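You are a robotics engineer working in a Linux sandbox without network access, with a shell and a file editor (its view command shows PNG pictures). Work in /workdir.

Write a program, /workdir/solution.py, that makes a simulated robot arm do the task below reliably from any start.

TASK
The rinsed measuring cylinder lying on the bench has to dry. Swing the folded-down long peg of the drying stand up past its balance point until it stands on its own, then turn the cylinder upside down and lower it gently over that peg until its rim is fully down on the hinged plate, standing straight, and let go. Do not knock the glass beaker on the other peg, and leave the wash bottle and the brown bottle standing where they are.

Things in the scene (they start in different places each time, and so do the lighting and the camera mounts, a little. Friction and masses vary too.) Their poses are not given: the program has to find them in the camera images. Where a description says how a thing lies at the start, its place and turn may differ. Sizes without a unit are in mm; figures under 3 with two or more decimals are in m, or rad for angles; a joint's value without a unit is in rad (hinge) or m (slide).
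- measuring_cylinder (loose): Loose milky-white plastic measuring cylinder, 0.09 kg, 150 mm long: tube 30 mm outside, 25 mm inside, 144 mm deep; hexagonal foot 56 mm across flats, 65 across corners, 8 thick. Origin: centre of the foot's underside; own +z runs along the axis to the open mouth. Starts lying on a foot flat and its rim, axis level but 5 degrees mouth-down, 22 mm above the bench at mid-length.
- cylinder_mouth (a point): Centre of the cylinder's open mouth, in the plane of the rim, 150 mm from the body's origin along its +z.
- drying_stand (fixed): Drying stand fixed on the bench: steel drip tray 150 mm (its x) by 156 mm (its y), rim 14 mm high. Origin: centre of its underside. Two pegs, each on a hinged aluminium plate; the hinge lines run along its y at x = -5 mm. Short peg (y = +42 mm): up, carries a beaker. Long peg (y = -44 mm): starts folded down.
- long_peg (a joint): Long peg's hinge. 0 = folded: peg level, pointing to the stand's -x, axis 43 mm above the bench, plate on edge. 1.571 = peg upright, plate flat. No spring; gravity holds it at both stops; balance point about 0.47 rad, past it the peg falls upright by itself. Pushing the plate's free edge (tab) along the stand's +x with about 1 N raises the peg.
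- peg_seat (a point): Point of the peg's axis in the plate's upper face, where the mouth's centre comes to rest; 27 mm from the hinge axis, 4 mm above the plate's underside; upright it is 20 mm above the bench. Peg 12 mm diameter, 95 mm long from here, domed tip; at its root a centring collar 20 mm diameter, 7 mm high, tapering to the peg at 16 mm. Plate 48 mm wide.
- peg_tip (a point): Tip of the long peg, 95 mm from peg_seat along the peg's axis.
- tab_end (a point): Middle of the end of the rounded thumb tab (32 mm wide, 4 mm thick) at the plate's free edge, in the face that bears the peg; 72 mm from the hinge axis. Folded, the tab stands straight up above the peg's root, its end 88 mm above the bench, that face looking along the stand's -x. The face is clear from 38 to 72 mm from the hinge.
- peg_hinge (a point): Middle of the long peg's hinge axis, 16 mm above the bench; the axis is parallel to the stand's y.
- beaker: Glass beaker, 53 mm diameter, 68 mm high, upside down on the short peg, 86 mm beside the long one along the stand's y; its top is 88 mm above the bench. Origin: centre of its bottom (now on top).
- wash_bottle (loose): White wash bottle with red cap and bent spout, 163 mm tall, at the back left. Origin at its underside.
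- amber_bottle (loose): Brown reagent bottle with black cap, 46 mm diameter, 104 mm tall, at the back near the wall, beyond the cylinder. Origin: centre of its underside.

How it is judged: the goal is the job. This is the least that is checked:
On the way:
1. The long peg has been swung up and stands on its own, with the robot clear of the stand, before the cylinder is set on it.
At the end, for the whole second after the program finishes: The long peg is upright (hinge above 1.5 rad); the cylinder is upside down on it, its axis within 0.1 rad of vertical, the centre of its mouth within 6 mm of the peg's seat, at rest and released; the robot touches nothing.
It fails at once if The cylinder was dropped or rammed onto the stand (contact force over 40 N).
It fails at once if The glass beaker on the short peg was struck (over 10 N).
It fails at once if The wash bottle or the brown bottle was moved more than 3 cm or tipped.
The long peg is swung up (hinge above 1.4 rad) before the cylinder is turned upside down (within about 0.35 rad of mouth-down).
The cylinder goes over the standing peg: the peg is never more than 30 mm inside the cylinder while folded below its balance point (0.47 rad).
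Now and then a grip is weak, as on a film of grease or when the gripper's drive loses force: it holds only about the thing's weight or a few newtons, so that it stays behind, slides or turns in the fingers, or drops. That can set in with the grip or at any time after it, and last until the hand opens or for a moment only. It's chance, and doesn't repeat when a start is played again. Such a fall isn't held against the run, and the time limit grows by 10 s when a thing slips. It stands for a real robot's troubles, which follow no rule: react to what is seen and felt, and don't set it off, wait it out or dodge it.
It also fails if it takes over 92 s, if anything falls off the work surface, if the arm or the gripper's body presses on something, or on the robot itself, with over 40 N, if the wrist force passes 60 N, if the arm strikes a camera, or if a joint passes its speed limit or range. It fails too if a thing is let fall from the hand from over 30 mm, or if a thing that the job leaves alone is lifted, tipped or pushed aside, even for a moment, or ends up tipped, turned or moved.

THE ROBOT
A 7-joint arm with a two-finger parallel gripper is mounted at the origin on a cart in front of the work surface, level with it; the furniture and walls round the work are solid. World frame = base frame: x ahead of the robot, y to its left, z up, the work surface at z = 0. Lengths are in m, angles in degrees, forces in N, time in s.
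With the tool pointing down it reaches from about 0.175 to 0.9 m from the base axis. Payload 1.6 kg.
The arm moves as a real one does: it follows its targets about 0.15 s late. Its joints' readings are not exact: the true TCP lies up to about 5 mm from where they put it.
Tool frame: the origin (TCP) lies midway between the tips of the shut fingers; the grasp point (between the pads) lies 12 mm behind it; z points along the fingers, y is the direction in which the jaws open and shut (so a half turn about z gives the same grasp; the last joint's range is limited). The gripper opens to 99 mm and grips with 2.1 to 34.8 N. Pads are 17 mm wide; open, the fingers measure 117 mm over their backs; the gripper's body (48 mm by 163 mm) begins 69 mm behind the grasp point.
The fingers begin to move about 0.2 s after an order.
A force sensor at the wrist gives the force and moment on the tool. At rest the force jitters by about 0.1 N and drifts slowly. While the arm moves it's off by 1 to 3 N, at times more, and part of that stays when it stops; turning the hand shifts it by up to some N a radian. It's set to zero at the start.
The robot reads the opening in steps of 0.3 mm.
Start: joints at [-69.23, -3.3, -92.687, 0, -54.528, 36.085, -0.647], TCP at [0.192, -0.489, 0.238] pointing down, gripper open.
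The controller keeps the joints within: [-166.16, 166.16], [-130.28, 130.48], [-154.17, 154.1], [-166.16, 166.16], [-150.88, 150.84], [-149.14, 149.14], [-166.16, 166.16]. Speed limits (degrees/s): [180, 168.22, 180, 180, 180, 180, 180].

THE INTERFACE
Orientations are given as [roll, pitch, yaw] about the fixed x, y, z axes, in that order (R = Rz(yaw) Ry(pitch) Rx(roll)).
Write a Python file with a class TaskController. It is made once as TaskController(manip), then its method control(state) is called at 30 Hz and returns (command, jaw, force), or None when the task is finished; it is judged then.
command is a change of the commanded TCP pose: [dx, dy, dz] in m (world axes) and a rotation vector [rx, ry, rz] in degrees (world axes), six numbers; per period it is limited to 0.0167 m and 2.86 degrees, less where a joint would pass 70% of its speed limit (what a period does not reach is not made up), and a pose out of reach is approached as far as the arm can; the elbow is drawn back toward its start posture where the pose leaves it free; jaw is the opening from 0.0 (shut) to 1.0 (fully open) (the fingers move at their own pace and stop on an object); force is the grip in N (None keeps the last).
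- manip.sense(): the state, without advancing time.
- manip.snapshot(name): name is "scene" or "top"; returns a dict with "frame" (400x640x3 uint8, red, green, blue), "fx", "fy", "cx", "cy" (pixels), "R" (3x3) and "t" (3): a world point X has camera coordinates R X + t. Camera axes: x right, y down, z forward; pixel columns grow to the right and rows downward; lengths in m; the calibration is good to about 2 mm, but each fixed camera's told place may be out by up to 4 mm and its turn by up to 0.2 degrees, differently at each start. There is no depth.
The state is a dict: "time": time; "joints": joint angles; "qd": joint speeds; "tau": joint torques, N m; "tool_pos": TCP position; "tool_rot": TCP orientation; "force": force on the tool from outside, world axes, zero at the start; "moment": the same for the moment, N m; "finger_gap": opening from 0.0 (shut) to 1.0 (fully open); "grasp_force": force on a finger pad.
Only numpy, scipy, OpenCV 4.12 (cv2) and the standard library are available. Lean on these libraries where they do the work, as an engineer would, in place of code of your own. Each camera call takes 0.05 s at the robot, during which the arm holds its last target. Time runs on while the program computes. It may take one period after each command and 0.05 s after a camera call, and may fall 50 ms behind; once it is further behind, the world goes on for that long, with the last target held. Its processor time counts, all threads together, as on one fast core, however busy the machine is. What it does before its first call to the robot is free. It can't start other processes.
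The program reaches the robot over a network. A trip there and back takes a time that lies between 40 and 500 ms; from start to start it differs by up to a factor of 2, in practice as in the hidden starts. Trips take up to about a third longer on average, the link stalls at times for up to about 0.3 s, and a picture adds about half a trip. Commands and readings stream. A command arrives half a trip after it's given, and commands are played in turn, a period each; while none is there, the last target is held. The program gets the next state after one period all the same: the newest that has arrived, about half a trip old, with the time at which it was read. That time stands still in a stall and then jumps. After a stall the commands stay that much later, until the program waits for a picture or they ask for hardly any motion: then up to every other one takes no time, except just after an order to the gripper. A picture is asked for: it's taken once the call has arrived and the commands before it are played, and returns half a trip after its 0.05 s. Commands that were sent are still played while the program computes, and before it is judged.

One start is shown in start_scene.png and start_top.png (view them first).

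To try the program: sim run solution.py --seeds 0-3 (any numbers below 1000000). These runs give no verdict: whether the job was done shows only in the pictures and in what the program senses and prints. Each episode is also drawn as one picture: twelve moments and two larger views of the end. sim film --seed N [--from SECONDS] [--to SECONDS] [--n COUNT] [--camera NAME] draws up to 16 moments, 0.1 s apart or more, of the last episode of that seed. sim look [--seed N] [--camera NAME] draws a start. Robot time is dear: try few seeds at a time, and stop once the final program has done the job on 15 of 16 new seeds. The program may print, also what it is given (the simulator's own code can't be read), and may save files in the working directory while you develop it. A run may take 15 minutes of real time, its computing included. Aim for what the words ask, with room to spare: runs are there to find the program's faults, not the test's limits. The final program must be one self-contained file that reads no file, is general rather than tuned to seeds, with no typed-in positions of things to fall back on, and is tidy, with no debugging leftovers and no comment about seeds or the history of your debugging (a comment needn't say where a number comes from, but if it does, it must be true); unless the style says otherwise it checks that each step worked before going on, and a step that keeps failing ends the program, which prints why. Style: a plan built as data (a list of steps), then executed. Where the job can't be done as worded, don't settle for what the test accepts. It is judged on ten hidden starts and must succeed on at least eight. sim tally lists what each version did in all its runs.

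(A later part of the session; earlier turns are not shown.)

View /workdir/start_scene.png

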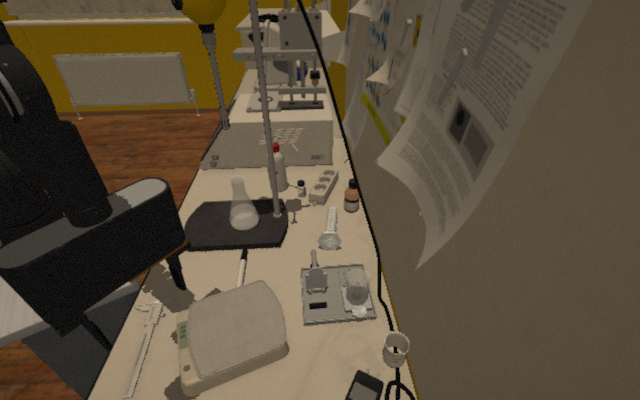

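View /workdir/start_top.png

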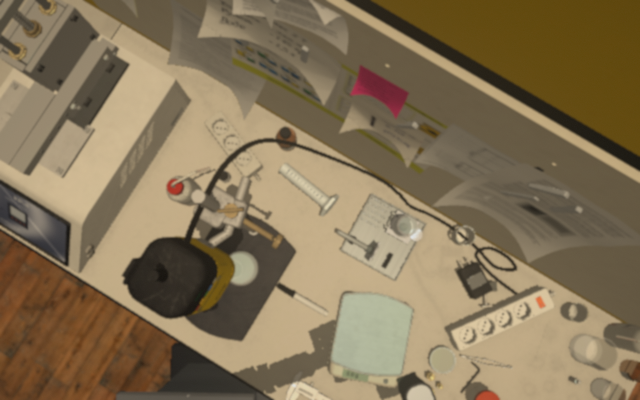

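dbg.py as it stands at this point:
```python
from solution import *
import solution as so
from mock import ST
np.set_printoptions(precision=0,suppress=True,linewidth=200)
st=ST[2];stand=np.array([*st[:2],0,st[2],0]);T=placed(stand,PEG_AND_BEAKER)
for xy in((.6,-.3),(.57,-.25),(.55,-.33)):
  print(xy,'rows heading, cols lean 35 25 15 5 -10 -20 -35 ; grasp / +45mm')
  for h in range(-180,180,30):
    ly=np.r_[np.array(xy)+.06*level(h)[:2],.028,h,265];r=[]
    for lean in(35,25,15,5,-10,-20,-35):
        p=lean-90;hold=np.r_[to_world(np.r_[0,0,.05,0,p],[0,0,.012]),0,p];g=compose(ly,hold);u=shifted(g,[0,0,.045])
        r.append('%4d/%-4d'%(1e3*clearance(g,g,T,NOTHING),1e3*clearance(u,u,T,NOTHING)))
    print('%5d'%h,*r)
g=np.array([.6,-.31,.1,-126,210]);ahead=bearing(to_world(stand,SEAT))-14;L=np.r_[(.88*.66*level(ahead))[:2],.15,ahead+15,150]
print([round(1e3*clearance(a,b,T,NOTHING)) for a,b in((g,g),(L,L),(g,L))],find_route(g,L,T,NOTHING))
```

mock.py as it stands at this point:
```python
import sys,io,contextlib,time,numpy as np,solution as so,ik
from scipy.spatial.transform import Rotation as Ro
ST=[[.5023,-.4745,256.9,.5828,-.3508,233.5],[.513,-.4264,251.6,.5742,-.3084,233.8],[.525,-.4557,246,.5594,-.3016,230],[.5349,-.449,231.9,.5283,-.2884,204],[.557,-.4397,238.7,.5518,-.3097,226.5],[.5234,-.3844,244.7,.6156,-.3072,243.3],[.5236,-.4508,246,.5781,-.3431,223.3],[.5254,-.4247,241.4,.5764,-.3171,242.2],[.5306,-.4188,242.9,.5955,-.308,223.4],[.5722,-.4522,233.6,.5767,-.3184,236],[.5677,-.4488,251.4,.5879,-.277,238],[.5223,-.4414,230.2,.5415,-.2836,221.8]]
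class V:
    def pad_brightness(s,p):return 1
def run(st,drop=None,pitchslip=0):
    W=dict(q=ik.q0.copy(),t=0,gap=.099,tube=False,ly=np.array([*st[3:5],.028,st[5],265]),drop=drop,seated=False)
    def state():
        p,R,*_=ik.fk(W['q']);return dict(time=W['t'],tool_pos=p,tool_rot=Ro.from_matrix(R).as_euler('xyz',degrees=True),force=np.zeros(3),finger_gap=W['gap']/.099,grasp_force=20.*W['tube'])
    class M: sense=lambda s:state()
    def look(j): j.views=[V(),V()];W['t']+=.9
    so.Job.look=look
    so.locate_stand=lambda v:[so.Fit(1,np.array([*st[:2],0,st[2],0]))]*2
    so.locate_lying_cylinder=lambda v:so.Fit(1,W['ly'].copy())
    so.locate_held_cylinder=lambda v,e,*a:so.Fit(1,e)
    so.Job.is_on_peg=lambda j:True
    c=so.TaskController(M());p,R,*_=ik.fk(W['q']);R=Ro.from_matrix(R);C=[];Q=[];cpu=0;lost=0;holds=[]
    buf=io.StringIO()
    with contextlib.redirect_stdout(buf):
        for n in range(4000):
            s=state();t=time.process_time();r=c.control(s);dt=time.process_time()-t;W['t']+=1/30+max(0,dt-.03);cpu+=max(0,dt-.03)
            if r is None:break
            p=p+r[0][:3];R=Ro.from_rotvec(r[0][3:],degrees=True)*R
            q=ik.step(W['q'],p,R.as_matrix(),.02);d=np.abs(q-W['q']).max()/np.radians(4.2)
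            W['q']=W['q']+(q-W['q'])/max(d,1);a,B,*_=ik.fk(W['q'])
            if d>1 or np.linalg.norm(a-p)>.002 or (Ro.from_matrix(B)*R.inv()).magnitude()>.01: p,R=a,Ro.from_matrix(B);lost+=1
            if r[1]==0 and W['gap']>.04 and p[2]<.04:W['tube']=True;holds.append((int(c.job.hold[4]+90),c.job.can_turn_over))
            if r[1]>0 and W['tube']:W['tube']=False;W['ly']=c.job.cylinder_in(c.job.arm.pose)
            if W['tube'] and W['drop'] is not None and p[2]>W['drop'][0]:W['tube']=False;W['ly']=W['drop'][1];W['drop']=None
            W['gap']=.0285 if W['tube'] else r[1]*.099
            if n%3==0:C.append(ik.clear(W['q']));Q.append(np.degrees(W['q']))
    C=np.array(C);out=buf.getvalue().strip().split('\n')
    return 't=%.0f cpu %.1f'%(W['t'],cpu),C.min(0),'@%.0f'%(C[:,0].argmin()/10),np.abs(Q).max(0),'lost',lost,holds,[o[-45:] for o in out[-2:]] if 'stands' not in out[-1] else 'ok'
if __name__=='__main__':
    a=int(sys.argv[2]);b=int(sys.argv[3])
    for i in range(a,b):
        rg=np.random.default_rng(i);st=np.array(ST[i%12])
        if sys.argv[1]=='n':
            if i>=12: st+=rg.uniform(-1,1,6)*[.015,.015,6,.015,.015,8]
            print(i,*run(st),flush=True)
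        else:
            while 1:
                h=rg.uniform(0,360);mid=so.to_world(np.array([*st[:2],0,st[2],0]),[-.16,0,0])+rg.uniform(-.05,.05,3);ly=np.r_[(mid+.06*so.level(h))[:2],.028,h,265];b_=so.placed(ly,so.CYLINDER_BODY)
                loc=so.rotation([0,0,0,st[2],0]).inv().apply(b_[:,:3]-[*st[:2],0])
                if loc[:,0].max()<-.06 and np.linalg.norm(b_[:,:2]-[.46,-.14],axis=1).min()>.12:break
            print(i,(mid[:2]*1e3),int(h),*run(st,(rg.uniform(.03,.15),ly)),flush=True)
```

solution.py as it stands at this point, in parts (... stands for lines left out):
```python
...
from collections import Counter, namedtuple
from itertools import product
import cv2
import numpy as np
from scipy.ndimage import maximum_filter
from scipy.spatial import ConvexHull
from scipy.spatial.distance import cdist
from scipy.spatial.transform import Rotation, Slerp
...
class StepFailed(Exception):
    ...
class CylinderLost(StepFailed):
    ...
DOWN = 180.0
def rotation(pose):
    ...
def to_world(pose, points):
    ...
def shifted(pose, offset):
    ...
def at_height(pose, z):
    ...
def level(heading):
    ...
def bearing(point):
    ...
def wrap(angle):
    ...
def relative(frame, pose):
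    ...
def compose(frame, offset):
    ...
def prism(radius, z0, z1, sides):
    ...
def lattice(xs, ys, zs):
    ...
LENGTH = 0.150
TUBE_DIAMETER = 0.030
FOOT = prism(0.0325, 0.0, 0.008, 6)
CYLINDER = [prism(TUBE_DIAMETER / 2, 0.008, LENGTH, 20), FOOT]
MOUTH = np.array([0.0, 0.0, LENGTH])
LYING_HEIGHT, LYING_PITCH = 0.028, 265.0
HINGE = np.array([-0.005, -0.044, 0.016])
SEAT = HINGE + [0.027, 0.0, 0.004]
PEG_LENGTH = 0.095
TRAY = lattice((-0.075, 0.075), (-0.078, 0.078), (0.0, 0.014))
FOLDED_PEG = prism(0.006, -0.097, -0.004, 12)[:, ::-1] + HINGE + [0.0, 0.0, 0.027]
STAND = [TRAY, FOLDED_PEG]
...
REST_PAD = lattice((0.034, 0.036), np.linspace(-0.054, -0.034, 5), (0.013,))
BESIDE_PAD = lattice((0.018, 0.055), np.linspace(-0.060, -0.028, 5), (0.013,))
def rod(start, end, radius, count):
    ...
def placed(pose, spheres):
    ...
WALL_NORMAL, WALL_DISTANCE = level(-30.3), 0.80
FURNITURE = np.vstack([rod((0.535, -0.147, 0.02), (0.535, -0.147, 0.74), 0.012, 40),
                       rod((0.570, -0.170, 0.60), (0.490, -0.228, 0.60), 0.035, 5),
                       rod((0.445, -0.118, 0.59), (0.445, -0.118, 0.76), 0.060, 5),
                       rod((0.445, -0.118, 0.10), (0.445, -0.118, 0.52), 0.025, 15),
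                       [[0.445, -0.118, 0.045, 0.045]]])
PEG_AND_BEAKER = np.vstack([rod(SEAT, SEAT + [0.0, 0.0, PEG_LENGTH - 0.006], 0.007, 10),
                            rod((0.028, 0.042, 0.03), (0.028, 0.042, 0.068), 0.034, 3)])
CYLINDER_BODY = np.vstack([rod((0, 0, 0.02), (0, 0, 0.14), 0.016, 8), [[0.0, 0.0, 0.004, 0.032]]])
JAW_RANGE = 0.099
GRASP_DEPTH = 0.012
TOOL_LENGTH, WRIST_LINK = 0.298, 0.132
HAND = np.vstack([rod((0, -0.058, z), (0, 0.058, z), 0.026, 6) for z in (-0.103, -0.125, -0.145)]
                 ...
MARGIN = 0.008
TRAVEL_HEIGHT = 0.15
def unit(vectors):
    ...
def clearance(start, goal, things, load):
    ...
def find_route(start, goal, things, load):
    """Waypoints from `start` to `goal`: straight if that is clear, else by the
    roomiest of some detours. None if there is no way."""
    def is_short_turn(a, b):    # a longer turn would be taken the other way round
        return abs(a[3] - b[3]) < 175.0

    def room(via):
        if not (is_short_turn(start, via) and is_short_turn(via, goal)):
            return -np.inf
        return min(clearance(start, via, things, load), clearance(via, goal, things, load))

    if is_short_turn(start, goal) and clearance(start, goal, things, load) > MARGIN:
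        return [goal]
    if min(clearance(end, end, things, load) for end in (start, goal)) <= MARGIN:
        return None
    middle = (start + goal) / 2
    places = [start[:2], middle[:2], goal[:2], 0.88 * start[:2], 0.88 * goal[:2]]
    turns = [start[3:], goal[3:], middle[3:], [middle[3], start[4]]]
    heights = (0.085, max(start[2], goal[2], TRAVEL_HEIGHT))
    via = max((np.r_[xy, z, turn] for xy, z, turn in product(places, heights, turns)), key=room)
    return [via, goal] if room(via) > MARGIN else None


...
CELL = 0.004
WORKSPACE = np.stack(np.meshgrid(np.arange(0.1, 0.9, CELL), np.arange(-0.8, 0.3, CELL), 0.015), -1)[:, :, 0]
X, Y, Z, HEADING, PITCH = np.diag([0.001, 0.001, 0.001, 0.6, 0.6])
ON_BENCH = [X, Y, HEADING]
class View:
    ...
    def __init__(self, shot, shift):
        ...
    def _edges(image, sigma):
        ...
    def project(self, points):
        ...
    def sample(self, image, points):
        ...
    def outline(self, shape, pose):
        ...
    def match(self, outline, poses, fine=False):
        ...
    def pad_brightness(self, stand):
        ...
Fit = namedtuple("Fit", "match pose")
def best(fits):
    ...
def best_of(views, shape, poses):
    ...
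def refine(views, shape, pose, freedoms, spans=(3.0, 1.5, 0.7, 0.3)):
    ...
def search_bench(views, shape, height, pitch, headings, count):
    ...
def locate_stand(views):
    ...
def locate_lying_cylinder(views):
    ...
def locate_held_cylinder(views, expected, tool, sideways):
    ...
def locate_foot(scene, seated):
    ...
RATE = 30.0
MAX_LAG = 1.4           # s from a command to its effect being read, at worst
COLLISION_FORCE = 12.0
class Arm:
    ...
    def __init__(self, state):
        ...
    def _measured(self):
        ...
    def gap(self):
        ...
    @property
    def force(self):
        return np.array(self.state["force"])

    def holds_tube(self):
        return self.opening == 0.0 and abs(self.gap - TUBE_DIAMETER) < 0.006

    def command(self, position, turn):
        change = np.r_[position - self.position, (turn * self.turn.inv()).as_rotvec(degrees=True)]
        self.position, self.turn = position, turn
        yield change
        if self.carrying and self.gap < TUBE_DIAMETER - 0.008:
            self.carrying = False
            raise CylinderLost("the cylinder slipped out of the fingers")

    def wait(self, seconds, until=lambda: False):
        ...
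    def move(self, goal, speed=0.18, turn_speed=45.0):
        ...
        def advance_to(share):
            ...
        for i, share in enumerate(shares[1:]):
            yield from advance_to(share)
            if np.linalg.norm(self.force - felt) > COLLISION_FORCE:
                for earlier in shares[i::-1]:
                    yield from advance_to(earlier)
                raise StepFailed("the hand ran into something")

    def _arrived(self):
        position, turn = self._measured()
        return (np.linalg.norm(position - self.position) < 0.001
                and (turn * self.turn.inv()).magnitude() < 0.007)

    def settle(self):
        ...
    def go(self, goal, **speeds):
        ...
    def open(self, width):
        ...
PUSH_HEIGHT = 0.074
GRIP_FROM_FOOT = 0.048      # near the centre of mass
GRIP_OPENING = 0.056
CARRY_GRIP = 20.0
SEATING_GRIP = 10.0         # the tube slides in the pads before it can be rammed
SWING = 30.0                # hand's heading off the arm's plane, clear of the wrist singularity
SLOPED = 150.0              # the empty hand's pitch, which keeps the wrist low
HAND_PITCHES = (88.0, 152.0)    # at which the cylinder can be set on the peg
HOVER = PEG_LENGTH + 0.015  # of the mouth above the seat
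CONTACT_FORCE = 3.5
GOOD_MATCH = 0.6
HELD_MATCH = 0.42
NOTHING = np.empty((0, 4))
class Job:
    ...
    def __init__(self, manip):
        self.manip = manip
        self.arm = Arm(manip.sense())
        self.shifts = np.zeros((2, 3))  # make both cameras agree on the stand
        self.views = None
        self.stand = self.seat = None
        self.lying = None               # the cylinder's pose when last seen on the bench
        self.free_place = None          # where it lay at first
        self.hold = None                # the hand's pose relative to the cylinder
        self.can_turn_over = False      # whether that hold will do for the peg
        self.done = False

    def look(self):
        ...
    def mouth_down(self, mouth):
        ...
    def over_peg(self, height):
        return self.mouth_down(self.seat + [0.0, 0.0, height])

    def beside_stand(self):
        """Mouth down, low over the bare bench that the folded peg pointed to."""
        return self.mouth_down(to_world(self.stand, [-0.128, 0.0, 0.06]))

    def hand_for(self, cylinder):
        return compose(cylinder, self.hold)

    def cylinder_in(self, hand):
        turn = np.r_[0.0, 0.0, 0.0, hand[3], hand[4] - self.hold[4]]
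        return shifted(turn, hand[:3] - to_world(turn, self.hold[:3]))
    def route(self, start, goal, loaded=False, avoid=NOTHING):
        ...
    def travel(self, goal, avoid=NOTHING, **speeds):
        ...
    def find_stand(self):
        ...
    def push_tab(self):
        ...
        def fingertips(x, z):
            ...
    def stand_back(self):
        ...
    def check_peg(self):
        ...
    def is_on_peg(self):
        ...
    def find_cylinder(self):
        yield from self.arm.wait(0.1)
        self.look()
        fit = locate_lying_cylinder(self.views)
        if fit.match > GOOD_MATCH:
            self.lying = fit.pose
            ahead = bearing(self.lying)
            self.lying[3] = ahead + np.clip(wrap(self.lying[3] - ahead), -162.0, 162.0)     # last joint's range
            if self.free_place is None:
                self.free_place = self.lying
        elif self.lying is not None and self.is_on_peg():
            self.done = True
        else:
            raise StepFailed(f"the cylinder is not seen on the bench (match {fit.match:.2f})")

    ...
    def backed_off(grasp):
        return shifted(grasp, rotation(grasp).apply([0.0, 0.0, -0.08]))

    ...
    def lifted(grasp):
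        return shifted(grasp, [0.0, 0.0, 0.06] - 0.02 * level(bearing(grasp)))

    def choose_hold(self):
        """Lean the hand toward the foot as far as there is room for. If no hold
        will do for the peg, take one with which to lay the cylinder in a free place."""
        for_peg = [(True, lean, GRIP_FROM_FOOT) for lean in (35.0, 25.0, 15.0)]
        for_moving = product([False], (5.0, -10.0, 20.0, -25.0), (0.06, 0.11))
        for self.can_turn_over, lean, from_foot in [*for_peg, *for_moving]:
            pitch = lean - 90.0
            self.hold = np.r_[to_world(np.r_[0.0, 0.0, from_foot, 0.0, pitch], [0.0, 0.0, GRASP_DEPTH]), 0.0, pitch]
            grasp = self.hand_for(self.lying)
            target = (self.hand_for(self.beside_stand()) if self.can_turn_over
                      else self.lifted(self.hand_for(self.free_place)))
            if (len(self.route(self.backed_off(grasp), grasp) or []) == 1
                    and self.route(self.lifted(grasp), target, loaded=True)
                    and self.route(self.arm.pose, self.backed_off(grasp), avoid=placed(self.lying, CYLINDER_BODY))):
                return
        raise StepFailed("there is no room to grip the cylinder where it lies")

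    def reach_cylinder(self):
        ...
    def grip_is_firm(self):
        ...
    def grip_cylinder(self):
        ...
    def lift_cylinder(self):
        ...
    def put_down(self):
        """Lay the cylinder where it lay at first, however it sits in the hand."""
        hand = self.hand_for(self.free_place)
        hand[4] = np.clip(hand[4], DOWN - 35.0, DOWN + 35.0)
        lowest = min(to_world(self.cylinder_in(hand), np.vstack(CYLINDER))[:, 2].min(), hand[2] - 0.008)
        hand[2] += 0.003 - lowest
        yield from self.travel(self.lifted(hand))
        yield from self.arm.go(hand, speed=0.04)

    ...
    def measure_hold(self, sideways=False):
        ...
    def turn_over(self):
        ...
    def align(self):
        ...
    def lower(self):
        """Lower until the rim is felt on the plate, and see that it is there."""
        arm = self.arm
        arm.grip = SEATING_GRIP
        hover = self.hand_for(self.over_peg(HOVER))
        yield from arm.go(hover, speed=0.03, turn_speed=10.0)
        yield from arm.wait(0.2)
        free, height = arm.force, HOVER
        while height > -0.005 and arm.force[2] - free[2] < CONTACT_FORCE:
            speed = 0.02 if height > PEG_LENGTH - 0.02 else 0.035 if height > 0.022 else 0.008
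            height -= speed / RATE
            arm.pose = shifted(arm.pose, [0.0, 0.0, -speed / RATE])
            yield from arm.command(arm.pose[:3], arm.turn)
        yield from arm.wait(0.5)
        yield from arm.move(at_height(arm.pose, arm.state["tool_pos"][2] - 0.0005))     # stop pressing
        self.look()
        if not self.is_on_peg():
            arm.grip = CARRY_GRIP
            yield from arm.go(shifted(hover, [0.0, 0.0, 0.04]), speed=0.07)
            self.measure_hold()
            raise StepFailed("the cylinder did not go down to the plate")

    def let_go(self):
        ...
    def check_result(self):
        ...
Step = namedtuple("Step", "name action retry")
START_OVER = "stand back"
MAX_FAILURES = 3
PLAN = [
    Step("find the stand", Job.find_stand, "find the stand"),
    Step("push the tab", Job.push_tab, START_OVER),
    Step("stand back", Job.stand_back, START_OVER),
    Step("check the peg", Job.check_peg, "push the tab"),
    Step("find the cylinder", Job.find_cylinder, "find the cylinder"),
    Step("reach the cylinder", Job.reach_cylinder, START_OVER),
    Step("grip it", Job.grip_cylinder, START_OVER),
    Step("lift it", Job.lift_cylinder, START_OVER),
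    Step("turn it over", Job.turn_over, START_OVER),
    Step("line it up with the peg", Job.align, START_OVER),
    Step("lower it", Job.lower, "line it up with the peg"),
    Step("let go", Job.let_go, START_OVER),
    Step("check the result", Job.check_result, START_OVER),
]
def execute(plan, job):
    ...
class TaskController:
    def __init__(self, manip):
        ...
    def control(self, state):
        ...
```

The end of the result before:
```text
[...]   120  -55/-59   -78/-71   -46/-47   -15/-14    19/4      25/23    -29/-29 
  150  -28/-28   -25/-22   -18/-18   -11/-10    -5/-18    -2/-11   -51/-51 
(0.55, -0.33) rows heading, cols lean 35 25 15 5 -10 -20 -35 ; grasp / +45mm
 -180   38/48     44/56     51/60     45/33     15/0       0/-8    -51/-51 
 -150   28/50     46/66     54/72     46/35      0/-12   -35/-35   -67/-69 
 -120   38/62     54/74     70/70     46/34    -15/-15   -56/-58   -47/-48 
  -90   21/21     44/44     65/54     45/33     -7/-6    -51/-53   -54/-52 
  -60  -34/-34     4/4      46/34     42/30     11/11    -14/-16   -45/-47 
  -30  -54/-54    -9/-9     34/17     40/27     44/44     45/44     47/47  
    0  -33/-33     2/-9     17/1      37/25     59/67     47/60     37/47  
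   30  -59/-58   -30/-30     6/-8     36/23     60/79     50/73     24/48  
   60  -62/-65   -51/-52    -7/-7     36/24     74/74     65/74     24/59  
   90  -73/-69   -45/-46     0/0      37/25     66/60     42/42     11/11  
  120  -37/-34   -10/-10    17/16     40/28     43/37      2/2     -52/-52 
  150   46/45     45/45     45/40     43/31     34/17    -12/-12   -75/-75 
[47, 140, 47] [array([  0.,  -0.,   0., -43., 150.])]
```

```bash
cd /workdir; python3 - <<'E'
s=open('solution.py').read()
def rep(a,b):
    global s
    assert s.count(a)==1,a
    s=s.replace(a,b)
def cut(a,b,new):
    global s
    i=s.index(a);j=s.index(b,i);s=s[:i]+new+s[j:]
rep("        self.free_place = None          # where it lay at first\n","")
rep('''            if self.free_place is None:
                self.free_place = self.lying
''','')
rep('''    def hand_for(self, cylinder):''','''    def free_place(self):
        """Lying on that same patch of bench, the right way round for a good grip."""
        foot = to_world(self.stand, [-0.112, -0.075, LYING_HEIGHT])
        return np.r_[foot, wrap(self.stand[3]) - 45.0, LYING_PITCH]

    def hand_for(self, cylinder):''')
s=s.replace("self.hand_for(self.free_place)","self.hand_for(self.free_place())")
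rep('"""Lay the cylinder where it lay at first, however it sits in the hand."""','"""Lay the cylinder in the free place, however it sits in the hand."""')
rep("DOWN - 35.0, DOWN + 35.0)","DOWN - 25.0, DOWN + 35.0)")
rep('''        return shifted(grasp, rotation(grasp).apply([0.0, 0.0, -0.08]))''','''        """A hand that leans over the foot has to go further to clear it."""
        return shifted(grasp, rotation(grasp).apply([0.0, 0.0, -0.08 if grasp[4] > DOWN + 5.0 else -0.055]))''')
rep("[0.0, 0.0, 0.06] - 0.02 * level","[0.0, 0.0, 0.055] - 0.015 * level")
rep("(5.0, -10.0, 20.0, -25.0), (0.06, 0.11))","(5.0, -5.0, -15.0, 20.0), (0.06, 0.11))")
rep("0.88 * start[:2], 0.88 * goal[:2]]","0.82 * start[:2], 0.82 * goal[:2]]")
rep("heights = (0.085,","heights = (0.075,")
open('solution.py','w').write(s)
E
export OMP_NUM_THREADS=1; for k in 0 1 2 3; do python3 mock.py d $((k*12)) $((k*12+12)) > o$k.txt 2>&1 & done; wait; cat o[0-3].txt | cut -c1-220
```

```text
0 [ 516. -365.] 229 t=45 cpu 0.0 [83.  8. 35. 70.] @13 [ 81.  33. 132.  74.  55.  36. 110.] lost 0 [(35, True), (35, True)] ok
1 [ 609. -310.] 184 t=46 cpu 0.0 [57. 23. 29. 70.] @24 [ 80.  37. 136.  74.  55.  48. 119.] lost 0 [(35, True), (35, True)] ok
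2 [ 570. -278.] 94 t=16 cpu 0.0 [70. 49. 81. 70.] @13 [ 69.  26. 119.  33.  55.  36.  76.] lost 0 [(35, True)] ["ck' failed: there is no clear way for the arm", "Giving up: 'stand back' keeps failing."]
3 [ 607. -293.] 30 t=25 cpu 0.0 [ 55.  93. 121.  70.] @12 [ 69.  16. 119.  36.  55.  36.  98.] lost 0 [(35, True)] ['is no room to grip the cylinder where it lies', "iving up: 'reach the cylinder' keeps failing."]
4 [ 641. -255.] 339 t=17 cpu 0.0 [64. 46. 83. 70.] @2 [ 69.  25. 118.  33.  55.  36.  78.] lost 0 [(35, True)] ["ck' failed: there is no clear way for the arm", "Giving up: 'stand back' keeps failing."]
5 [ 623. -238.] 289 t=24 cpu 0.0 [ 59. -15.  26.  70.] @2 [ 69.  35. 124.  30.  55.  39.  71.] lost 0 [(35, True)] ['is no room to grip the cylinder where it lies', "iving up: 'reach the cylinder' keeps failing."]
6 [ 573. -318.] 193 t=47 cpu 0.0 [80. 19. 44. 70.] @14 [ 79.  29. 133.  74.  55.  36. 110.] lost 0 [(35, True), (35, True)] ok
7 [ 642. -257.] 225 t=44 cpu 0.0 [54. 17. 48. 70.] @21 [ 78.  31. 136.  74.  55.  38. 110.] lost 0 [(35, True), (35, True)] ok
8 [ 652. -294.] 117 t=17 cpu 0.0 [57. 16. 47. 70.] @14 [ 69.  28. 121.  45.  55.  36.  83.] lost 0 [(35, True)] ["ck' failed: there is no clear way for the arm", "Giving up: 'stand back' keeps failing."]
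9 [ 646. -313.] 313 t=17 cpu 0.0 [64. 21. 57. 70.] @14 [ 69.  30. 116.  32.  55.  36.  72.] lost 0 [(35, True)] ["ck' failed: there is no clear way for the arm", "Giving up: 'stand back' keeps failing."]
10 [ 582. -278.] 184 t=47 cpu 0.0 [15. 29. 45. 70.] @25 [ 74.  30. 128.  75.  55.  50. 118.] lost 0 [(35, True), (35, True)] ok
11 [ 625. -308.] 46 t=24 cpu 0.0 [ 59.  73. 106.  70.] @12 [ 69.  20. 121.  34.  55.  36.  83.] lost 0 [(35, True)] ['is no room to grip the cylinder where it lies', "iving up: 'reach the cylinder' keeps failing."]
12 [ 583. -350.] 90 t=62 cpu 0.0 [33.  5. 35. 70.] @20 [ 81.  33. 132.  74.  55.  36. 122.] lost 0 [(35, True), (5, False), (35, True)] ok
13 [ 608. -263.] 27 t=26 cpu 0.0 [59. 31. 64. 70.] @14 [ 69.  28. 125.  50.  55.  36.  74.] lost 0 [(35, True)] ['is no room to grip the cylinder where it lies', "iving up: 'reach the cylinder' keeps failing."]
14 [ 595. -283.] 230 t=44 cpu 0.0 [77. 40. 68. 70.] @12 [ 79.  28. 133.  74.  55.  36. 110.] lost 0 [(35, True), (35, True)] ok
15 [ 665. -339.] 249 t=17 cpu 0.0 [ 54.  69. 117.  70.] @12 [ 69.  16. 119.  36.  55.  36.  97.] lost 0 [(35, True)] ["ck' failed: there is no clear way for the arm", "Giving up: 'stand back' keeps failing."]
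16 [ 633. -344.] 204 t=17 cpu 0.0 [64. 46. 83. 70.] @2 [ 69.  25. 118.  33.  55.  36.  78.] lost 0 [(35, True)] ["ck' failed: there is no clear way for the arm", "Giving up: 'stand back' keeps failing."]
17 [ 580. -247.] 77 t=16 cpu 0.0 [ 44. -12.  26.  70.] @14 [ 69.  35. 124.  30.  55.  39.  70.] lost 0 [(35, True)] ["ck' failed: there is no clear way for the arm", "Giving up: 'stand back' keeps failing."]
18 [ 610. -327.] 143 t=26 cpu 0.0 [80. 19. 44. 70.] @14 [ 69.  29. 123.  61.  55.  36.  81.] lost 0 [(35, True)] ['is no room to grip the cylinder where it lies', "iving up: 'reach the cylinder' keeps failing."]
19 [ 645. -307.] 151 t=24 cpu 0.0 [71. 24. 56. 70.] @2 [ 69.  31. 122.  30.  55.  38.  68.] lost 0 [(35, True)] ['is no room to grip the cylinder where it lies', "iving up: 'reach the cylinder' keeps failing."]
20 [ 600. -314.] 100 t=25 cpu 0.0 [47.  2. 46. 70.] @14 [ 69.  28. 121.  34.  55.  36.  83.] lost 0 [(35, True)] ['is no room to grip the cylinder where it lies', "iving up: 'reach the cylinder' keeps failing."]
21 [ 678. -302.] 281 t=17 cpu 0.0 [64. 21. 57. 70.] @14 [ 69.  30. 116.  32.  55.  36.  72.] lost 0 [(35, True)] ["ck' failed: there is no clear way for the arm", "Giving up: 'stand back' keeps failing."]
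22 [ 589. -338.] 131 t=16 cpu 0.0 [55. 29. 69. 70.] @12 [ 69.  28. 115.  32.  55.  36.  73.] lost 0 [(35, True)] ["ck' failed: there is no clear way for the arm", "Giving up: 'stand back' keeps failing."]
23 [ 639. -356.] 249 t=17 cpu 0.0 [ 59.  62. 106.  70.] @12 [ 69.  20. 121.  34.  55.  36.  82.] lost 0 [(35, True)] ["ck' failed: there is no clear way for the arm", "Giving up: 'stand back' keeps failing."]
24 [ 529. -311.] 118 t=16 cpu 0.0 [83.  8. 35. 70.] @13 [ 70.  33. 118.  32.  55.  36.  73.] lost 0 [(35, True)] ["ck' failed: there is no clear way for the arm", "Giving up: 'stand back' keeps failing."]
25 [ 536. -248.] 43 t=24 cpu 0.0 [77. 31. 64. 70.] @13 [ 69.  28. 122.  32.  55.  36.  74.] lost 0 [(35, True)] ['is no room to grip the cylinder where it lies', "iving up: 'reach the cylinder' keeps failing."]
26 [ 564. -353.] 176 t=17 cpu 0.0 [66. 49. 81. 70.] @14 [ 69.  26. 119.  35.  55.  36.  76.] lost 0 [(35, True)] ["ck' failed: there is no clear way for the arm", "Giving up: 'stand back' keeps failing."]
27 [ 615. -361.] 251 t=27 cpu 0.0 [ 54.  68. 117.  70.] @12 [ 69.  16. 121.  61.  55.  36.  97.] lost 0 [(35, True)] ['is no room to grip the cylinder where it lies', "iving up: 'reach the cylinder' keeps failing."]
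28 [ 679. -276.] 306 t=24 cpu 0.0 [64. 49. 83. 70.] @2 [ 69.  25. 118.  33.  55.  36.  79.] lost 0 [(35, True)] ['is no room to grip the cylinder where it lies', "iving up: 'reach the cylinder' keeps failing."]
29 [ 592. -238.] 18 t=24 cpu 0.0 [ 59. -12.  26.  70.] @2 [ 69.  35. 124.  30.  55.  39.  70.] lost 0 [(35, True)] ['is no room to grip the cylinder where it lies', "iving up: 'reach the cylinder' keeps failing."]
30 [ 625. -322.] 281 t=25 cpu 0.0 [76. 13. 44. 70.] @14 [ 69.  29. 119.  33.  55.  36.  81.] lost 0 [(35, True)] ['is no room to grip the cylinder where it lies', "iving up: 'reach the cylinder' keeps failing."]
31 [ 582. -275.] 352 t=16 cpu 0.0 [62. 24. 56. 70.] @14 [ 69.  31. 121.  30.  55.  38.  67.] lost 0 [(35, True)] ["ck' failed: there is no clear way for the arm", "Giving up: 'stand back' keeps failing."]
32 [ 611. -289.] 57 t=17 cpu 0.0 [57. 16. 47. 70.] @14 [ 69.  28. 121.  34.  55.  36.  83.] lost 0 [(35, True)] ["ck' failed: there is no clear way for the arm", "Giving up: 'stand back' keeps failing."]
33 [ 674. -283.] 159 t=16 cpu 0.0 [65. 21. 57. 70.] @14 [ 69.  30. 116.  32.  55.  36.  72.] lost 0 [(35, True)] ["ck' failed: there is no clear way for the arm", "Giving up: 'stand back' keeps failing."]
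34 [ 656. -323.] 1 t=16 cpu 0.0 [55. 29. 69. 70.] @12 [ 69.  28. 115.  32.  55.  36.  73.] lost 0 [(35, True)] ["ck' failed: there is no clear way for the arm", "Giving up: 'stand back' keeps failing."]
35 [ 621. -275.] 121 t=24 cpu 0.0 [ 59.  70. 106.  70.] @12 [ 69.  20. 121.  34.  55.  36.  83.] lost 0 [(35, True)] ['is no room to grip the cylinder where it lies', "iving up: 'reach the cylinder' keeps failing."]
36 [ 528. -279.] 65 t=16 cpu 0.0 [83.  8. 35. 70.] @13 [ 70.  33. 118.  32.  55.  36.  73.] lost 0 [(35, True)] ["ck' failed: there is no clear way for the arm", "Giving up: 'stand back' keeps failing."]
37 [ 580. -318.] 253 t=43 cpu 0.0 [70. 21. 29. 70.] @22 [ 80.  37. 136.  74.  55.  46. 110.] lost 0 [(35, True), (35, True)] ok
38 [ 565. -287.] 174 t=48 cpu 0.0 [44. 23. 36. 70.] @23 [ 79.  36. 133.  74.  55.  46. 131.] lost 0 [(35, True), (35, True)] ok
39 [ 638. -360.] 180 t=17 cpu 0.0 [ 54.  69. 117.  70.] @12 [ 69.  16. 119.  36.  55.  36.  97.] lost 0 [(35, True)] ["ck' failed: there is no clear way for the arm", "Giving up: 'stand back' keeps failing."]
40 [ 659. -259.] 262 t=17 cpu 0.0 [64. 46. 83. 70.] @2 [ 69.  25. 118.  33.  55.  36.  78.] lost 0 [(35, True)] ["ck' failed: there is no clear way for the arm", "Giving up: 'stand back' keeps failing."]
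41 [ 619. -277.] 343 t=17 cpu 0.0 [ 34. -12.  26.  70.] @14 [ 69.  35. 124.  38.  55.  39.  70.] lost 0 [(35, True)] ["ck' failed: there is no clear way for the arm", "Giving up: 'stand back' keeps failing."]
42 [ 583. -269.] 278 t=44 cpu 0.0 [37. -0. 25. 70.] @20 [ 83.  35. 137.  92.  55.  47. 127.] lost 10 [(35, True), (25, True)] ok
43 [ 574. -259.] 211 t=44 cpu 0.0 [63. 24. 56. 70.] @23 [ 78.  31. 136.  74.  55.  38. 110.] lost 0 [(35, True), (35, True)] ok
44 [ 579. -286.] 44 t=24 cpu 0.0 [67. 15. 47. 70.] @2 [ 69.  28. 121.  34.  55.  36.  84.] lost 0 [(35, True)] ['is no room to grip the cylinder where it lies', "iving up: 'reach the cylinder' keeps failing."]
45 [ 670. -297.] 206 t=16 cpu 0.0 [65. 21. 57. 70.] @2 [ 69.  30. 116.  32.  55.  36.  72.] lost 0 [(35, True)] ["ck' failed: there is no clear way for the arm", "Giving up: 'stand back' keeps failing."]
46 [ 576. -320.] 326 t=26 cpu 0.0 [48. 29. 69. 70.] @14 [ 69.  28. 118.  54.  55.  36.  73.] lost 0 [(35, True)] ['is no room to grip the cylinder where it lies', "iving up: 'reach the cylinder' keeps failing."]
47 [ 650. -322.] 267 t=27 cpu 0.0 [ 59.  62. 106.  70.] @12 [ 69.  20. 123.  61.  55.  36.  82.] lost 0 [(35, True)] ['is no room to grip the cylinder where it lies', "iving up: 'reach the cylinder' keeps failing."]
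```

```bash
cd /workdir; cat > dbg.py <<'E'
import sys,numpy as np,solution as so,mock
np.set_printoptions(precision=3,suppress=True,linewidth=200)
f=so.find_route;seen=set()
def g(a,b,t,l):
    r=f(a,b,t,l)
    k=(a.round(3).tobytes(),b.round(3).tobytes())
    if r is None and k not in seen: seen.add(k);print(a,b,len(t),len(l),[round(1e3*so.clearance(p,q,t,l)) for p,q in((a,a),(b,b),(a,b))],file=sys.stderr)
    return r
so.find_route=g
sys.argv=['','d','0','0']
src=open('mock.py').read().split("if __name__=='__main__':")[1]
for i in(2,4,3,20,18):
    sys.argv=['','d',str(i),str(i+1)];exec('if 1:'+src,mock.__dict__)
E
python3 dbg.py 2>&1 | cut -c1-150
```

```text
[  0.583  -0.288   0.103 -78.31  176.094] [  0.309  -0.492   0.15  -42.898 150.   ] 13 0 [-28, 140, -28]
2 [ 569.927 -278.11 ] 94 t=16 cpu 0.0 [70.426 48.933 80.559 69.965] @13 [ 69.23   25.501 118.712  32.826  54.528  36.085  76.139] lost 0 [(35, True)] 
[  0.599  -0.291   0.104 -78.109 175.275] [  0.341  -0.48    0.15  -39.616 150.   ] 13 0 [-33, 142, -33]
4 [ 641.256 -255.362] 339 t=17 cpu 0.0 [64.322 46.486 83.315 69.965] @2 [ 69.23   24.539 117.64   33.266  54.528  36.085  77.973] lost 0 [(35, True)] 
[  0.647  -0.269   0.083  30.834 210.   ] [  0.613  -0.29    0.013  30.834 210.   ] 13 0 [-56, -53, -56]
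[  0.638  -0.275   0.088  30.834 200.   ] [  0.614  -0.289   0.013  30.834 200.   ] 13 0 [-66, -67, -71]
[  0.628  -0.281   0.091  30.834 190.   ] [  0.616  -0.288   0.012  30.834 190.   ] 13 0 [-59, -35, -59]
[  0.608  -0.293   0.066  30.834 180.   ] [  0.608  -0.293   0.011  30.834 180.   ] 13 0 [-10, 8, -10]
[  0.552  -0.311   0.061  30.834 180.   ] [   0.64    -0.295    0.061 -173.1    180.   ] 13 9 [20, -19, -19]
[  0.596  -0.285   0.066  30.834 170.   ] [   0.589   -0.301    0.066 -173.1    170.   ] 13 9 [29, -25, -25]
[  0.553  -0.31    0.062  30.834 170.   ] [   0.638   -0.295    0.062 -173.1    170.   ] 13 9 [57, -36, -36]
[  0.597  -0.284   0.066  30.834 160.   ] [   0.587   -0.301    0.066 -173.1    160.   ] 13 9 [67, -36, -36]
[  0.555  -0.309   0.062  30.834 160.   ] [   0.636   -0.296    0.062 -173.1    160.   ] 13 9 [72, -46, -48]
[  0.623  -0.284   0.088  30.834 195.   ] [  0.605  -0.294   0.011  30.834 195.   ] 13 0 [-65, -46, -65]
[  0.58   -0.309   0.084  30.834 195.   ] [  0.562  -0.32    0.007  30.834 195.   ] 13 0 [-45, -18, -45]
3 [ 607.307 -292.963] 30 t=25 cpu 0.0 [ 54.63   92.715 121.428  69.965] @12 [ 69.23   15.707 119.388  35.589  54.528  36.085  98.015] lost 0 [(35, Tru
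[  0.591  -0.269   0.083 100.827 210.   ] [  0.598  -0.308   0.013 100.827 210.   ] 13 0 [-34, -63, -63]
[  0.593  -0.279   0.088 100.827 200.   ] [  0.598  -0.306   0.013 100.827 200.   ] 13 0 [-74, -51, -74]
[  0.595  -0.291   0.091 100.827 190.   ] [  0.598  -0.304   0.012 100.827 190.   ] 13 0 [-37, -24, -37]
[  0.6    -0.314   0.066 100.827 180.   ] [  0.6    -0.314   0.011 100.827 180.   ] 13 0 [1, 19, 1]
[  0.596  -0.355   0.061 100.827 180.   ] [   0.605   -0.246    0.061 -162.1    180.   ] 13 9 [20, -26, -26]
[  0.586  -0.305   0.066 100.827 170.   ] [   0.556   -0.261    0.066 -162.1    170.   ] 13 9 [20, -33, -33]
[  0.61   -0.37    0.061 100.827 170.   ] [  0.609  -0.361   0.007 100.827 170.   ] 13 0 [-8, -1, -8]
[  0.602  -0.328   0.063 100.827 160.   ] [  0.599  -0.31    0.011 100.827 160.   ] 13 0 [-13, 0, -13]
[  0.612  -0.377   0.059 100.827 160.   ] [  0.608  -0.359   0.007 100.827 160.   ] 13 0 [-46, -33, -46]
[  0.596  -0.297   0.088 100.827 195.   ] [  0.6    -0.317   0.011 100.827 195.   ] 13 0 [-42, -35, -42]
[  0.606  -0.346   0.084 100.827 195.   ] [  0.609  -0.366   0.007 100.827 195.   ] 13 0 [-20, -6, -20]
20 [ 599.602 -314.194] 100 t=25 cpu 0.0 [47.466  2.448 45.797 69.965] @14 [ 69.23   27.944 121.419  33.698  54.528  36.085  83.457] lost 0 [(35, True)
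[  0.572  -0.301   0.083 134.621 210.   ] [  0.6    -0.329   0.013 134.621 210.   ] 13 0 [-28, -22, -28]
[  0.579  -0.309   0.088 134.621 200.   ] [  0.599  -0.328   0.013 134.621 200.   ] 13 0 [-9, -4, -9]
[  0.587  -0.317   0.091 134.621 190.   ] [  0.597  -0.327   0.012 134.621 190.   ] 13 0 [-4, 12, -4]
[  0.604  -0.334   0.066 134.621 180.   ] [  0.604  -0.334   0.011 134.621 180.   ] 13 0 [8, 25, 8]
[  0.639  -0.369   0.061 134.621 180.   ] [  0.639  -0.369   0.006 134.621 180.   ] 13 0 [2, 2, 2]
[  0.609  -0.339   0.065 134.621 170.   ] [  0.603  -0.332   0.011 134.621 170.   ] 13 0 [-7, 2, -7]
[  0.644  -0.374   0.061 134.621 170.   ] [  0.638  -0.368   0.007 134.621 170.   ] 13 0 [-55, -46, -55]
[  0.614  -0.344   0.063 134.621 160.   ] [  0.601  -0.331   0.011 134.621 160.   ] 13 0 [-62, -44, -62]
[  0.649  -0.38    0.059 134.621 160.   ] [  0.636  -0.366   0.007 134.621 160.   ] 13 0 [-111, -92, -111]
[  0.592  -0.321   0.088 134.621 195.   ] [  0.606  -0.336   0.011 134.621 195.   ] 13 0 [0, 9, 0]
[  0.627  -0.357   0.084 134.621 195.   ] [  0.641  -0.371   0.007 134.621 195.   ] 13 0 [5, 20, 5]
18 [ 610.419 -326.55 ] 143 t=26 cpu 0.0 [79.743 18.7   44.209 69.965] @14 [ 69.23   28.935 123.037  60.767  54.528  36.085  80.94 ] lost 0 [(35, True)
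```

```bash
cd /workdir; python3 - <<'E'
s=open('solution.py').read()
def rep(a,b):
    global s
    assert s.count(a)==1,a
    s=s.replace(a,b)
def cut(a,b,new):
    global s
    i=s.index(a);j=s.index(b,i);s=s[:i]+new+s[j:]
cut("    def command(self","    def _arrived",'''    def check_load(self):
        if self.carrying and self.gap < TUBE_DIAMETER - 0.008:
            self.carrying = False
            raise CylinderLost("the cylinder slipped out of the fingers")

    def command(self, position, turn):
        change = np.r_[position - self.position, (turn * self.turn.inv()).as_rotvec(degrees=True)]
        self.position, self.turn = position, turn
        return change

    def wait(self, seconds, until=lambda: False):
        """Hold still; returns whether `until` came true."""
        for _ in range(round(seconds * RATE)):
            yield np.zeros(6)
            self.check_load()
            if until():
                return True
        return False

    def move(self, goal, speed=0.18, turn_speed=45.0):
        """Ease along a straight line to `goal`, at the given mean speeds. On a
        collision, return to where the move began."""
        start, felt = self.position, self.force
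        turns = Rotation.concatenate([self.turn, rotation(goal)])
        seconds = max(np.linalg.norm(goal[:3] - start) / speed, 0.35,
                      np.degrees((turns[1] * turns[0].inv()).magnitude()) / turn_speed)
        shares = (1 - np.cos(np.linspace(0, np.pi, int(seconds * RATE) + 2))) / 2
        path = list(zip(start + shares[:, None] * (goal[:3] - start), Slerp([0, 1], turns)(shares)))
        for i, target in enumerate(path[1:]):
            yield self.command(*target)
            if np.linalg.norm(self.force - felt) > COLLISION_FORCE:
                for earlier in path[i::-1]:
                    yield self.command(*earlier)
                raise StepFailed("the hand ran into something")
        self.pose = goal
        self.check_load()

''')
rep("            yield from arm.command(arm.pose[:3], arm.turn)\n","            yield arm.command(arm.pose[:3], arm.turn)\n            arm.check_load()\n")
open('solution.py','w').write(s)
E
export OMP_NUM_THREADS=1; for k in 0 1 2 3; do python3 mock.py d $((k*12)) $((k*12+12)) > o$k.txt 2>&1 & done; wait; cat o[0-3].txt | grep -c ok$; cat o[0-3].txt | grep "clear way"| cut -c1-220
cat > probe_tail.py <<'E'
def touch(job):
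    a=job.arm; a.opening=0.008
    yield from a.go(np.array([.5,-.40,.17,-10,135.]))
    yield from a.go(np.array([.645,-.36,.155,-10,135.]))
    yield from a.wait(.3); f=a.force; peak=0
    for i in range(84):
        a.pose=shifted(a.pose,.0006*level(0)); yield a.command(a.pose[:3],a.turn)
        peak=max(peak,np.linalg.norm(a.force-f))
        if peak>4: break
    yield from a.wait(.5)
    print(i,a.pose,peak,a.force-f); job.done=True
PLAN=[Step('t',touch,'t')]
E
cat solution.py probe_tail.py > p2.py; sim run p2.py --seeds 5
rm data/r_*; cat solution.py devtail.py > dev.py; sim run dev.py --seeds 2;  sim run dev.py --seeds 8-14
```

```text
16
seed 5: ran (8.64 s)
  peaks (forces smoothed over 0.04 s; joint_speed as a share of its limit): {'wrist_N': 0.74, 'joint_speed': 0.4}
  printed:
    83 [  0.6954  -0.36     0.155  -10.     135.    ] 1.1703498527700875 [ 0.01348909  0.29061435 -0.08984796]
    The cylinder stands on the peg.
seed 5 drawn, picture: /workdir/pics/film_23_5.png
1 run
seed 2: stopped at 20.81 s: the program stopped with an error, or used up its computing time (20.81 s, 0.34 s of it while the program computed)
  peaks (forces smoothed over 0.04 s; joint_speed as a share of its limit): {'wrist_N': 2.55, 'joint_speed': 0.53}
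  printed:
    Traceback (most recent call last):
      File "/workdir/dev.py", line 811, in control
        r=_TC.control(s,st); a=s.job.arm; s.n+=1
      File "/workdir/dev.py", line 779, in control
        command = next(self.commands, None)
      File "/workdir/dev.py", line 759, in execute
        yield from step.action(job)
      File "/workdir/dev.py", line 794, in f
        yield from st.action(job)
      File "/workdir/dev.py", line 670, in turn_over
        self.measure_hold(sideways=True)
        ~~~~~~~~~~~~~~~~~^^^^^^^^^^^^^^^
      File "/workdir/dev.py", line 660, in measure_hold
        fit = locate_held_cylinder(self.views, self.cylinder_in(hand), hand, sideways)
      File "/workdir/dev.py", line 802, in f
        elif a: print('%.1f held m=%.2f'%(j.arm.state['time'],r.match),((r.pose-a[0])*[1e3,1e3,1e3,1,1]).round(1),'mouth',(1e3*j.mouth_error(r.pose,0)).round(1),'pitch %.1f'%r.pose[4],'F',j.arm.force.round(1))
                                                                                                                               ^^^^^^^^^^^^^
    AttributeError: 'Job' object has no attribute 'mouth_error'
    8.5 lying m=0.90 [  0.528   -0.2883   0.028  203.94   265.    ] pad [0.98, 1.03]
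seed 2 drawn, picture: /workdir/pics/film_24_2.png
1 run
seed 8: stopped at 20.85 s: the program stopped with an error, or used up its computing time (20.85 s, 0.57 s of it while the program computed)
  peaks (forces smoothed over 0.04 s; joint_speed as a share of its limit): {'wrist_N': 1.27, 'joint_speed': 0.52}
  printed:
    Traceback (most recent call last):
      File "/workdir/dev.py", line 811, in control
        r=_TC.control(s,st); a=s.job.arm; s.n+=1
      File "/workdir/dev.py", line 779, in control
        command = next(self.commands, None)
      File "/workdir/dev.py", line 759, in execute
        yield from step.action(job)
      File "/workdir/dev.py", line 794, in f
        yield from st.action(job)
      File "/workdir/dev.py", line 670, in turn_over
        self.measure_hold(sideways=True)
        ~~~~~~~~~~~~~~~~~^^^^^^^^^^^^^^^
      File "/workdir/dev.py", line 660, in measure_hold
        fit = locate_held_cylinder(self.views, self.cylinder_in(hand), hand, sideways)
      File "/workdir/dev.py", line 802, in f
        elif a: print('%.1f held m=%.2f'%(j.arm.state['time'],r.match),((r.pose-a[0])*[1e3,1e3,1e3,1,1]).round(1),'mouth',(1e3*j.mouth_error(r.pose,0)).round(1),'pitch %.1f'%r.pose[4],'F',j.arm.force.round(1))
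                                                                                                                               ^^^^^^^^^^^^^
    AttributeError: 'Job' object has no attribute 'mouth_error'
    8.6 lying m=0.92 [  0.5953  -0.3077   0.028  223.8    265.    ] pad [0.87, 1.08]
seed 9: stopped at 20.23 s: the program stopped with an error, or used up its computing time (20.23 s, 0.46 s of it while the program computed)
  peaks (forces smoothed over 0.04 s; joint_speed as a share of its limit): {'wrist_N': 1.51, 'joint_speed': 0.53}
  printed:
    Traceback (most recent call last):
      File "/workdir/dev.py", line 811, in control
        r=_TC.control(s,st); a=s.job.arm; s.n+=1
      File "/workdir/dev.py", line 779, in control
        command = next(self.commands, None)
      File "/workdir/dev.py", line 759, in execute
        yield from step.action(job)
      File "/workdir/dev.py", line 794, in f
        yield from st.action(job)
      File "/workdir/dev.py", line 670, in turn_over
        self.measure_hold(sideways=True)
        ~~~~~~~~~~~~~~~~~^^^^^^^^^^^^^^^
      File "/workdir/dev.py", line 660, in measure_hold
        fit = locate_held_cylinder(self.views, self.cylinder_in(hand), hand, sideways)
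      File "/workdir/dev.py", line 802, in f
        elif a: print('%.1f held m=%.2f'%(j.arm.state['time'],r.match),((r.pose-a[0])*[1e3,1e3,1e3,1,1]).round(1),'mouth',(1e3*j.mouth_error(r.pose,0)).round(1),'pitch %.1f'%r.pose[4],'F',j.arm.force.round(1))
                                                                                                                               ^^^^^^^^^^^^^
    AttributeError: 'Job' object has no attribute 'mouth_error'
    8.8 lying m=0.93 [  0.5879  -0.2774   0.028  237.78   265.    ] pad [0.88, 1.06]
seed 10: stopped at 20.29 s: the program stopped with an error, or used up its computing time (20.29 s, 0.62 s of it while the program computed)
  peaks (forces smoothed over 0.04 s; joint_speed as a share of its limit): {'wrist_N': 1.33, 'joint_speed': 0.51}
  printed:
    Traceback (most recent call last):
      File "/workdir/dev.py", line 811, in control
        r=_TC.control(s,st); a=s.job.arm; s.n+=1
      File "/workdir/dev.py", line 779, in control
        command = next(self.commands, None)
      File "/workdir/dev.py", line 759, in execute
        yield from step.action(job)
      File "/workdir/dev.py", line 794, in f
        yield from st.action(job)
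      File "/workdir/dev.py", line 670, in turn_over
        self.measure_hold(sideways=True)
        ~~~~~~~~~~~~~~~~~^^^^^^^^^^^^^^^
      File "/workdir/dev.py", line 660, in measure_hold
        fit = locate_held_cylinder(self.views, self.cylinder_in(hand), hand, sideways)
      File "/workdir/dev.py", line 802, in f
        elif a: print('%.1f held m=%.2f'%(j.arm.state['time'],r.match),((r.pose-a[0])*[1e3,1e3,1e3,1,1]).round(1),'mouth',(1e3*j.mouth_error(r.pose,0)).round(1),'pitch %.1f'%r.pose[4],'F',j.arm.force.round(1))
                                                                                                                               ^^^^^^^^^^^^^
    AttributeError: 'Job' object has no attribute 'mouth_error'
    8.9 lying m=0.93 [  0.5767  -0.3184   0.028  236.04   265.    ] pad [0.98, 1.09]
seed 11: stopped at 21.34 s: the program stopped with an error, or used up its computing time (21.34 s, 0.49 s of it while the program computed)
  peaks (forces smoothed over 0.04 s; joint_speed as a share of its limit): {'wrist_N': 1.87, 'joint_speed': 0.52}
  printed:
    Traceback (most recent call last):
      File "/workdir/dev.py", line 811, in control
        r=_TC.control(s,st); a=s.job.arm; s.n+=1
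      File "/workdir/dev.py", line 779, in control
        command = next(self.commands, None)
      File "/workdir/dev.py", line 759, in execute
        yield from step.action(job)
      File "/workdir/dev.py", line 794, in f
        yield from st.action(job)
      File "/workdir/dev.py", line 670, in turn_over
        self.measure_hold(sideways=True)
        ~~~~~~~~~~~~~~~~~^^^^^^^^^^^^^^^
      File "/workdir/dev.py", line 660, in measure_hold
        fit = locate_held_cylinder(self.views, self.cylinder_in(hand), hand, sideways)
      File "/workdir/dev.py", line 802, in f
        elif a: print('%.1f held m=%.2f'%(j.arm.state['time'],r.match),((r.pose-a[0])*[1e3,1e3,1e3,1,1]).round(1),'mouth',(1e3*j.mouth_error(r.pose,0)).round(1),'pitch %.1f'%r.pose[4],'F',j.arm.force.round(1))
                                                                                                                               ^^^^^^^^^^^^^
    AttributeError: 'Job' object has no attribute 'mouth_error'
    8.9 lying m=0.91 [  0.5417  -0.2837   0.028  221.82   265.    ] pad [0.86, 1.23]
seed 12: stopped at 21.46 s: the program stopped with an error, or used up its computing time (21.46 s, 0.4 s of it while the program computed)
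  peaks (forces smoothed over 0.04 s; joint_speed as a share of its limit): {'wrist_N': 1.53, 'joint_speed': 0.51}
  printed:
    Traceback (most recent call last):
      File "/workdir/dev.py", line 811, in control
        r=_TC.control(s,st); a=s.job.arm; s.n+=1
      File "/workdir/dev.py", line 779, in control
        command = next(self.commands, None)
      File "/workdir/dev.py", line 759, in execute
        yield from step.action(job)
      File "/workdir/dev.py", line 794, in f
        yield from st.action(job)
      File "/workdir/dev.py", line 670, in turn_over
        self.measure_hold(sideways=True)
        ~~~~~~~~~~~~~~~~~^^^^^^^^^^^^^^^
      File "/workdir/dev.py", line 660, in measure_hold
        fit = locate_held_cylinder(self.views, self.cylinder_in(hand), hand, sideways)
      File "/workdir/dev.py", line 802, in f
        elif a: print('%.1f held m=%.2f'%(j.arm.state['time'],r.match),((r.pose-a[0])*[1e3,1e3,1e3,1,1]).round(1),'mouth',(1e3*j.mouth_error(r.pose,0)).round(1),'pitch %.1f'%r.pose[4],'F',j.arm.force.round(1))
                                                                                                                               ^^^^^^^^^^^^^
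    AttributeError: 'Job' object has no attribute 'mouth_error'
    9.0 lying m=0.92 [  0.5672  -0.3163   0.028  217.08   265.    ] pad [0.96, 1.1]
seed 13: stopped at 20.88 s: the program stopped with an error, or used up its computing time (20.88 s, 0.42 s of it while the program computed)
  peaks (forces smoothed over 0.04 s; joint_speed as a share of its limit): {'wrist_N': 1.6, 'joint_speed': 0.48}
  printed:
    Traceback (most recent call last):
      File "/workdir/dev.py", line 811, in control
        r=_TC.control(s,st); a=s.job.arm; s.n+=1
      File "/workdir/dev.py", line 779, in control
        command = next(self.commands, None)
      File "/workdir/dev.py", line 759, in execute
        yield from step.action(job)
      File "/workdir/dev.py", line 794, in f
        yield from st.action(job)
      File "/workdir/dev.py", line 670, in turn_over
        self.measure_hold(sideways=True)
        ~~~~~~~~~~~~~~~~~^^^^^^^^^^^^^^^
      File "/workdir/dev.py", line 660, in measure_hold
        fit = locate_held_cylinder(self.views, self.cylinder_in(hand), hand, sideways)
      File "/workdir/dev.py", line 802, in f
        elif a: print('%.1f held m=%.2f'%(j.arm.state['time'],r.match),((r.pose-a[0])*[1e3,1e3,1e3,1,1]).round(1),'mouth',(1e3*j.mouth_error(r.pose,0)).round(1),'pitch %.1f'%r.pose[4],'F',j.arm.force.round(1))
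                                                                                                                               ^^^^^^^^^^^^^
    AttributeError: 'Job' object has no attribute 'mouth_error'
    8.8 lying m=0.89 [  0.4873  -0.3245   0.028  223.62   265.    ] pad [0.94, 1.16]
seed 14: stopped at 21.42 s: the program stopped with an error, or used up its computing time (21.42 s, 0.44 s of it while the program computed)
  peaks (forces smoothed over 0.04 s; joint_speed as a share of its limit): {'wrist_N': 1.22, 'joint_speed': 0.53}
  printed:
    Traceback (most recent call last):
      File "/workdir/dev.py", line 811, in control
        r=_TC.control(s,st); a=s.job.arm; s.n+=1
      File "/workdir/dev.py", line 779, in control
        command = next(self.commands, None)
      File "/workdir/dev.py", line 759, in execute
        yield from step.action(job)
      File "/workdir/dev.py", line 794, in f
        yield from st.action(job)
      File "/workdir/dev.py", line 670, in turn_over
        self.measure_hold(sideways=True)
        ~~~~~~~~~~~~~~~~~^^^^^^^^^^^^^^^
      File "/workdir/dev.py", line 660, in measure_hold
        fit = locate_held_cylinder(self.views, self.cylinder_in(hand), hand, sideways)
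      File "/workdir/dev.py", line 802, in f
        elif a: print('%.1f held m=%.2f'%(j.arm.state['time'],r.match),((r.pose-a[0])*[1e3,1e3,1e3,1,1]).round(1),'mouth',(1e3*j.mouth_error(r.pose,0)).round(1),'pitch %.1f'%r.pose[4],'F',j.arm.force.round(1))
                                                                                                                               ^^^^^^^^^^^^^
    AttributeError: 'Job' object has no attribute 'mouth_error'
    9.0 lying m=0.92 [  0.581  -0.296   0.028 233.1   265.   ] pad [0.85, 1.06]
seed 8 drawn, picture: /workdir/pics/film_31_8.png
seed 9 drawn, picture: /workdir/pics/film_31_9.png
seed 10 drawn, picture: /workdir/pics/film_31_10.png
seed 11 drawn, picture: /workdir/pics/film_31_11.png
seed 12 drawn, picture: /workdir/pics/film_31_12.png
seed 13 drawn, picture: /workdir/pics/film_31_13.png
seed 14 drawn, picture: /workdir/pics/film_31_14.png
7 run
```

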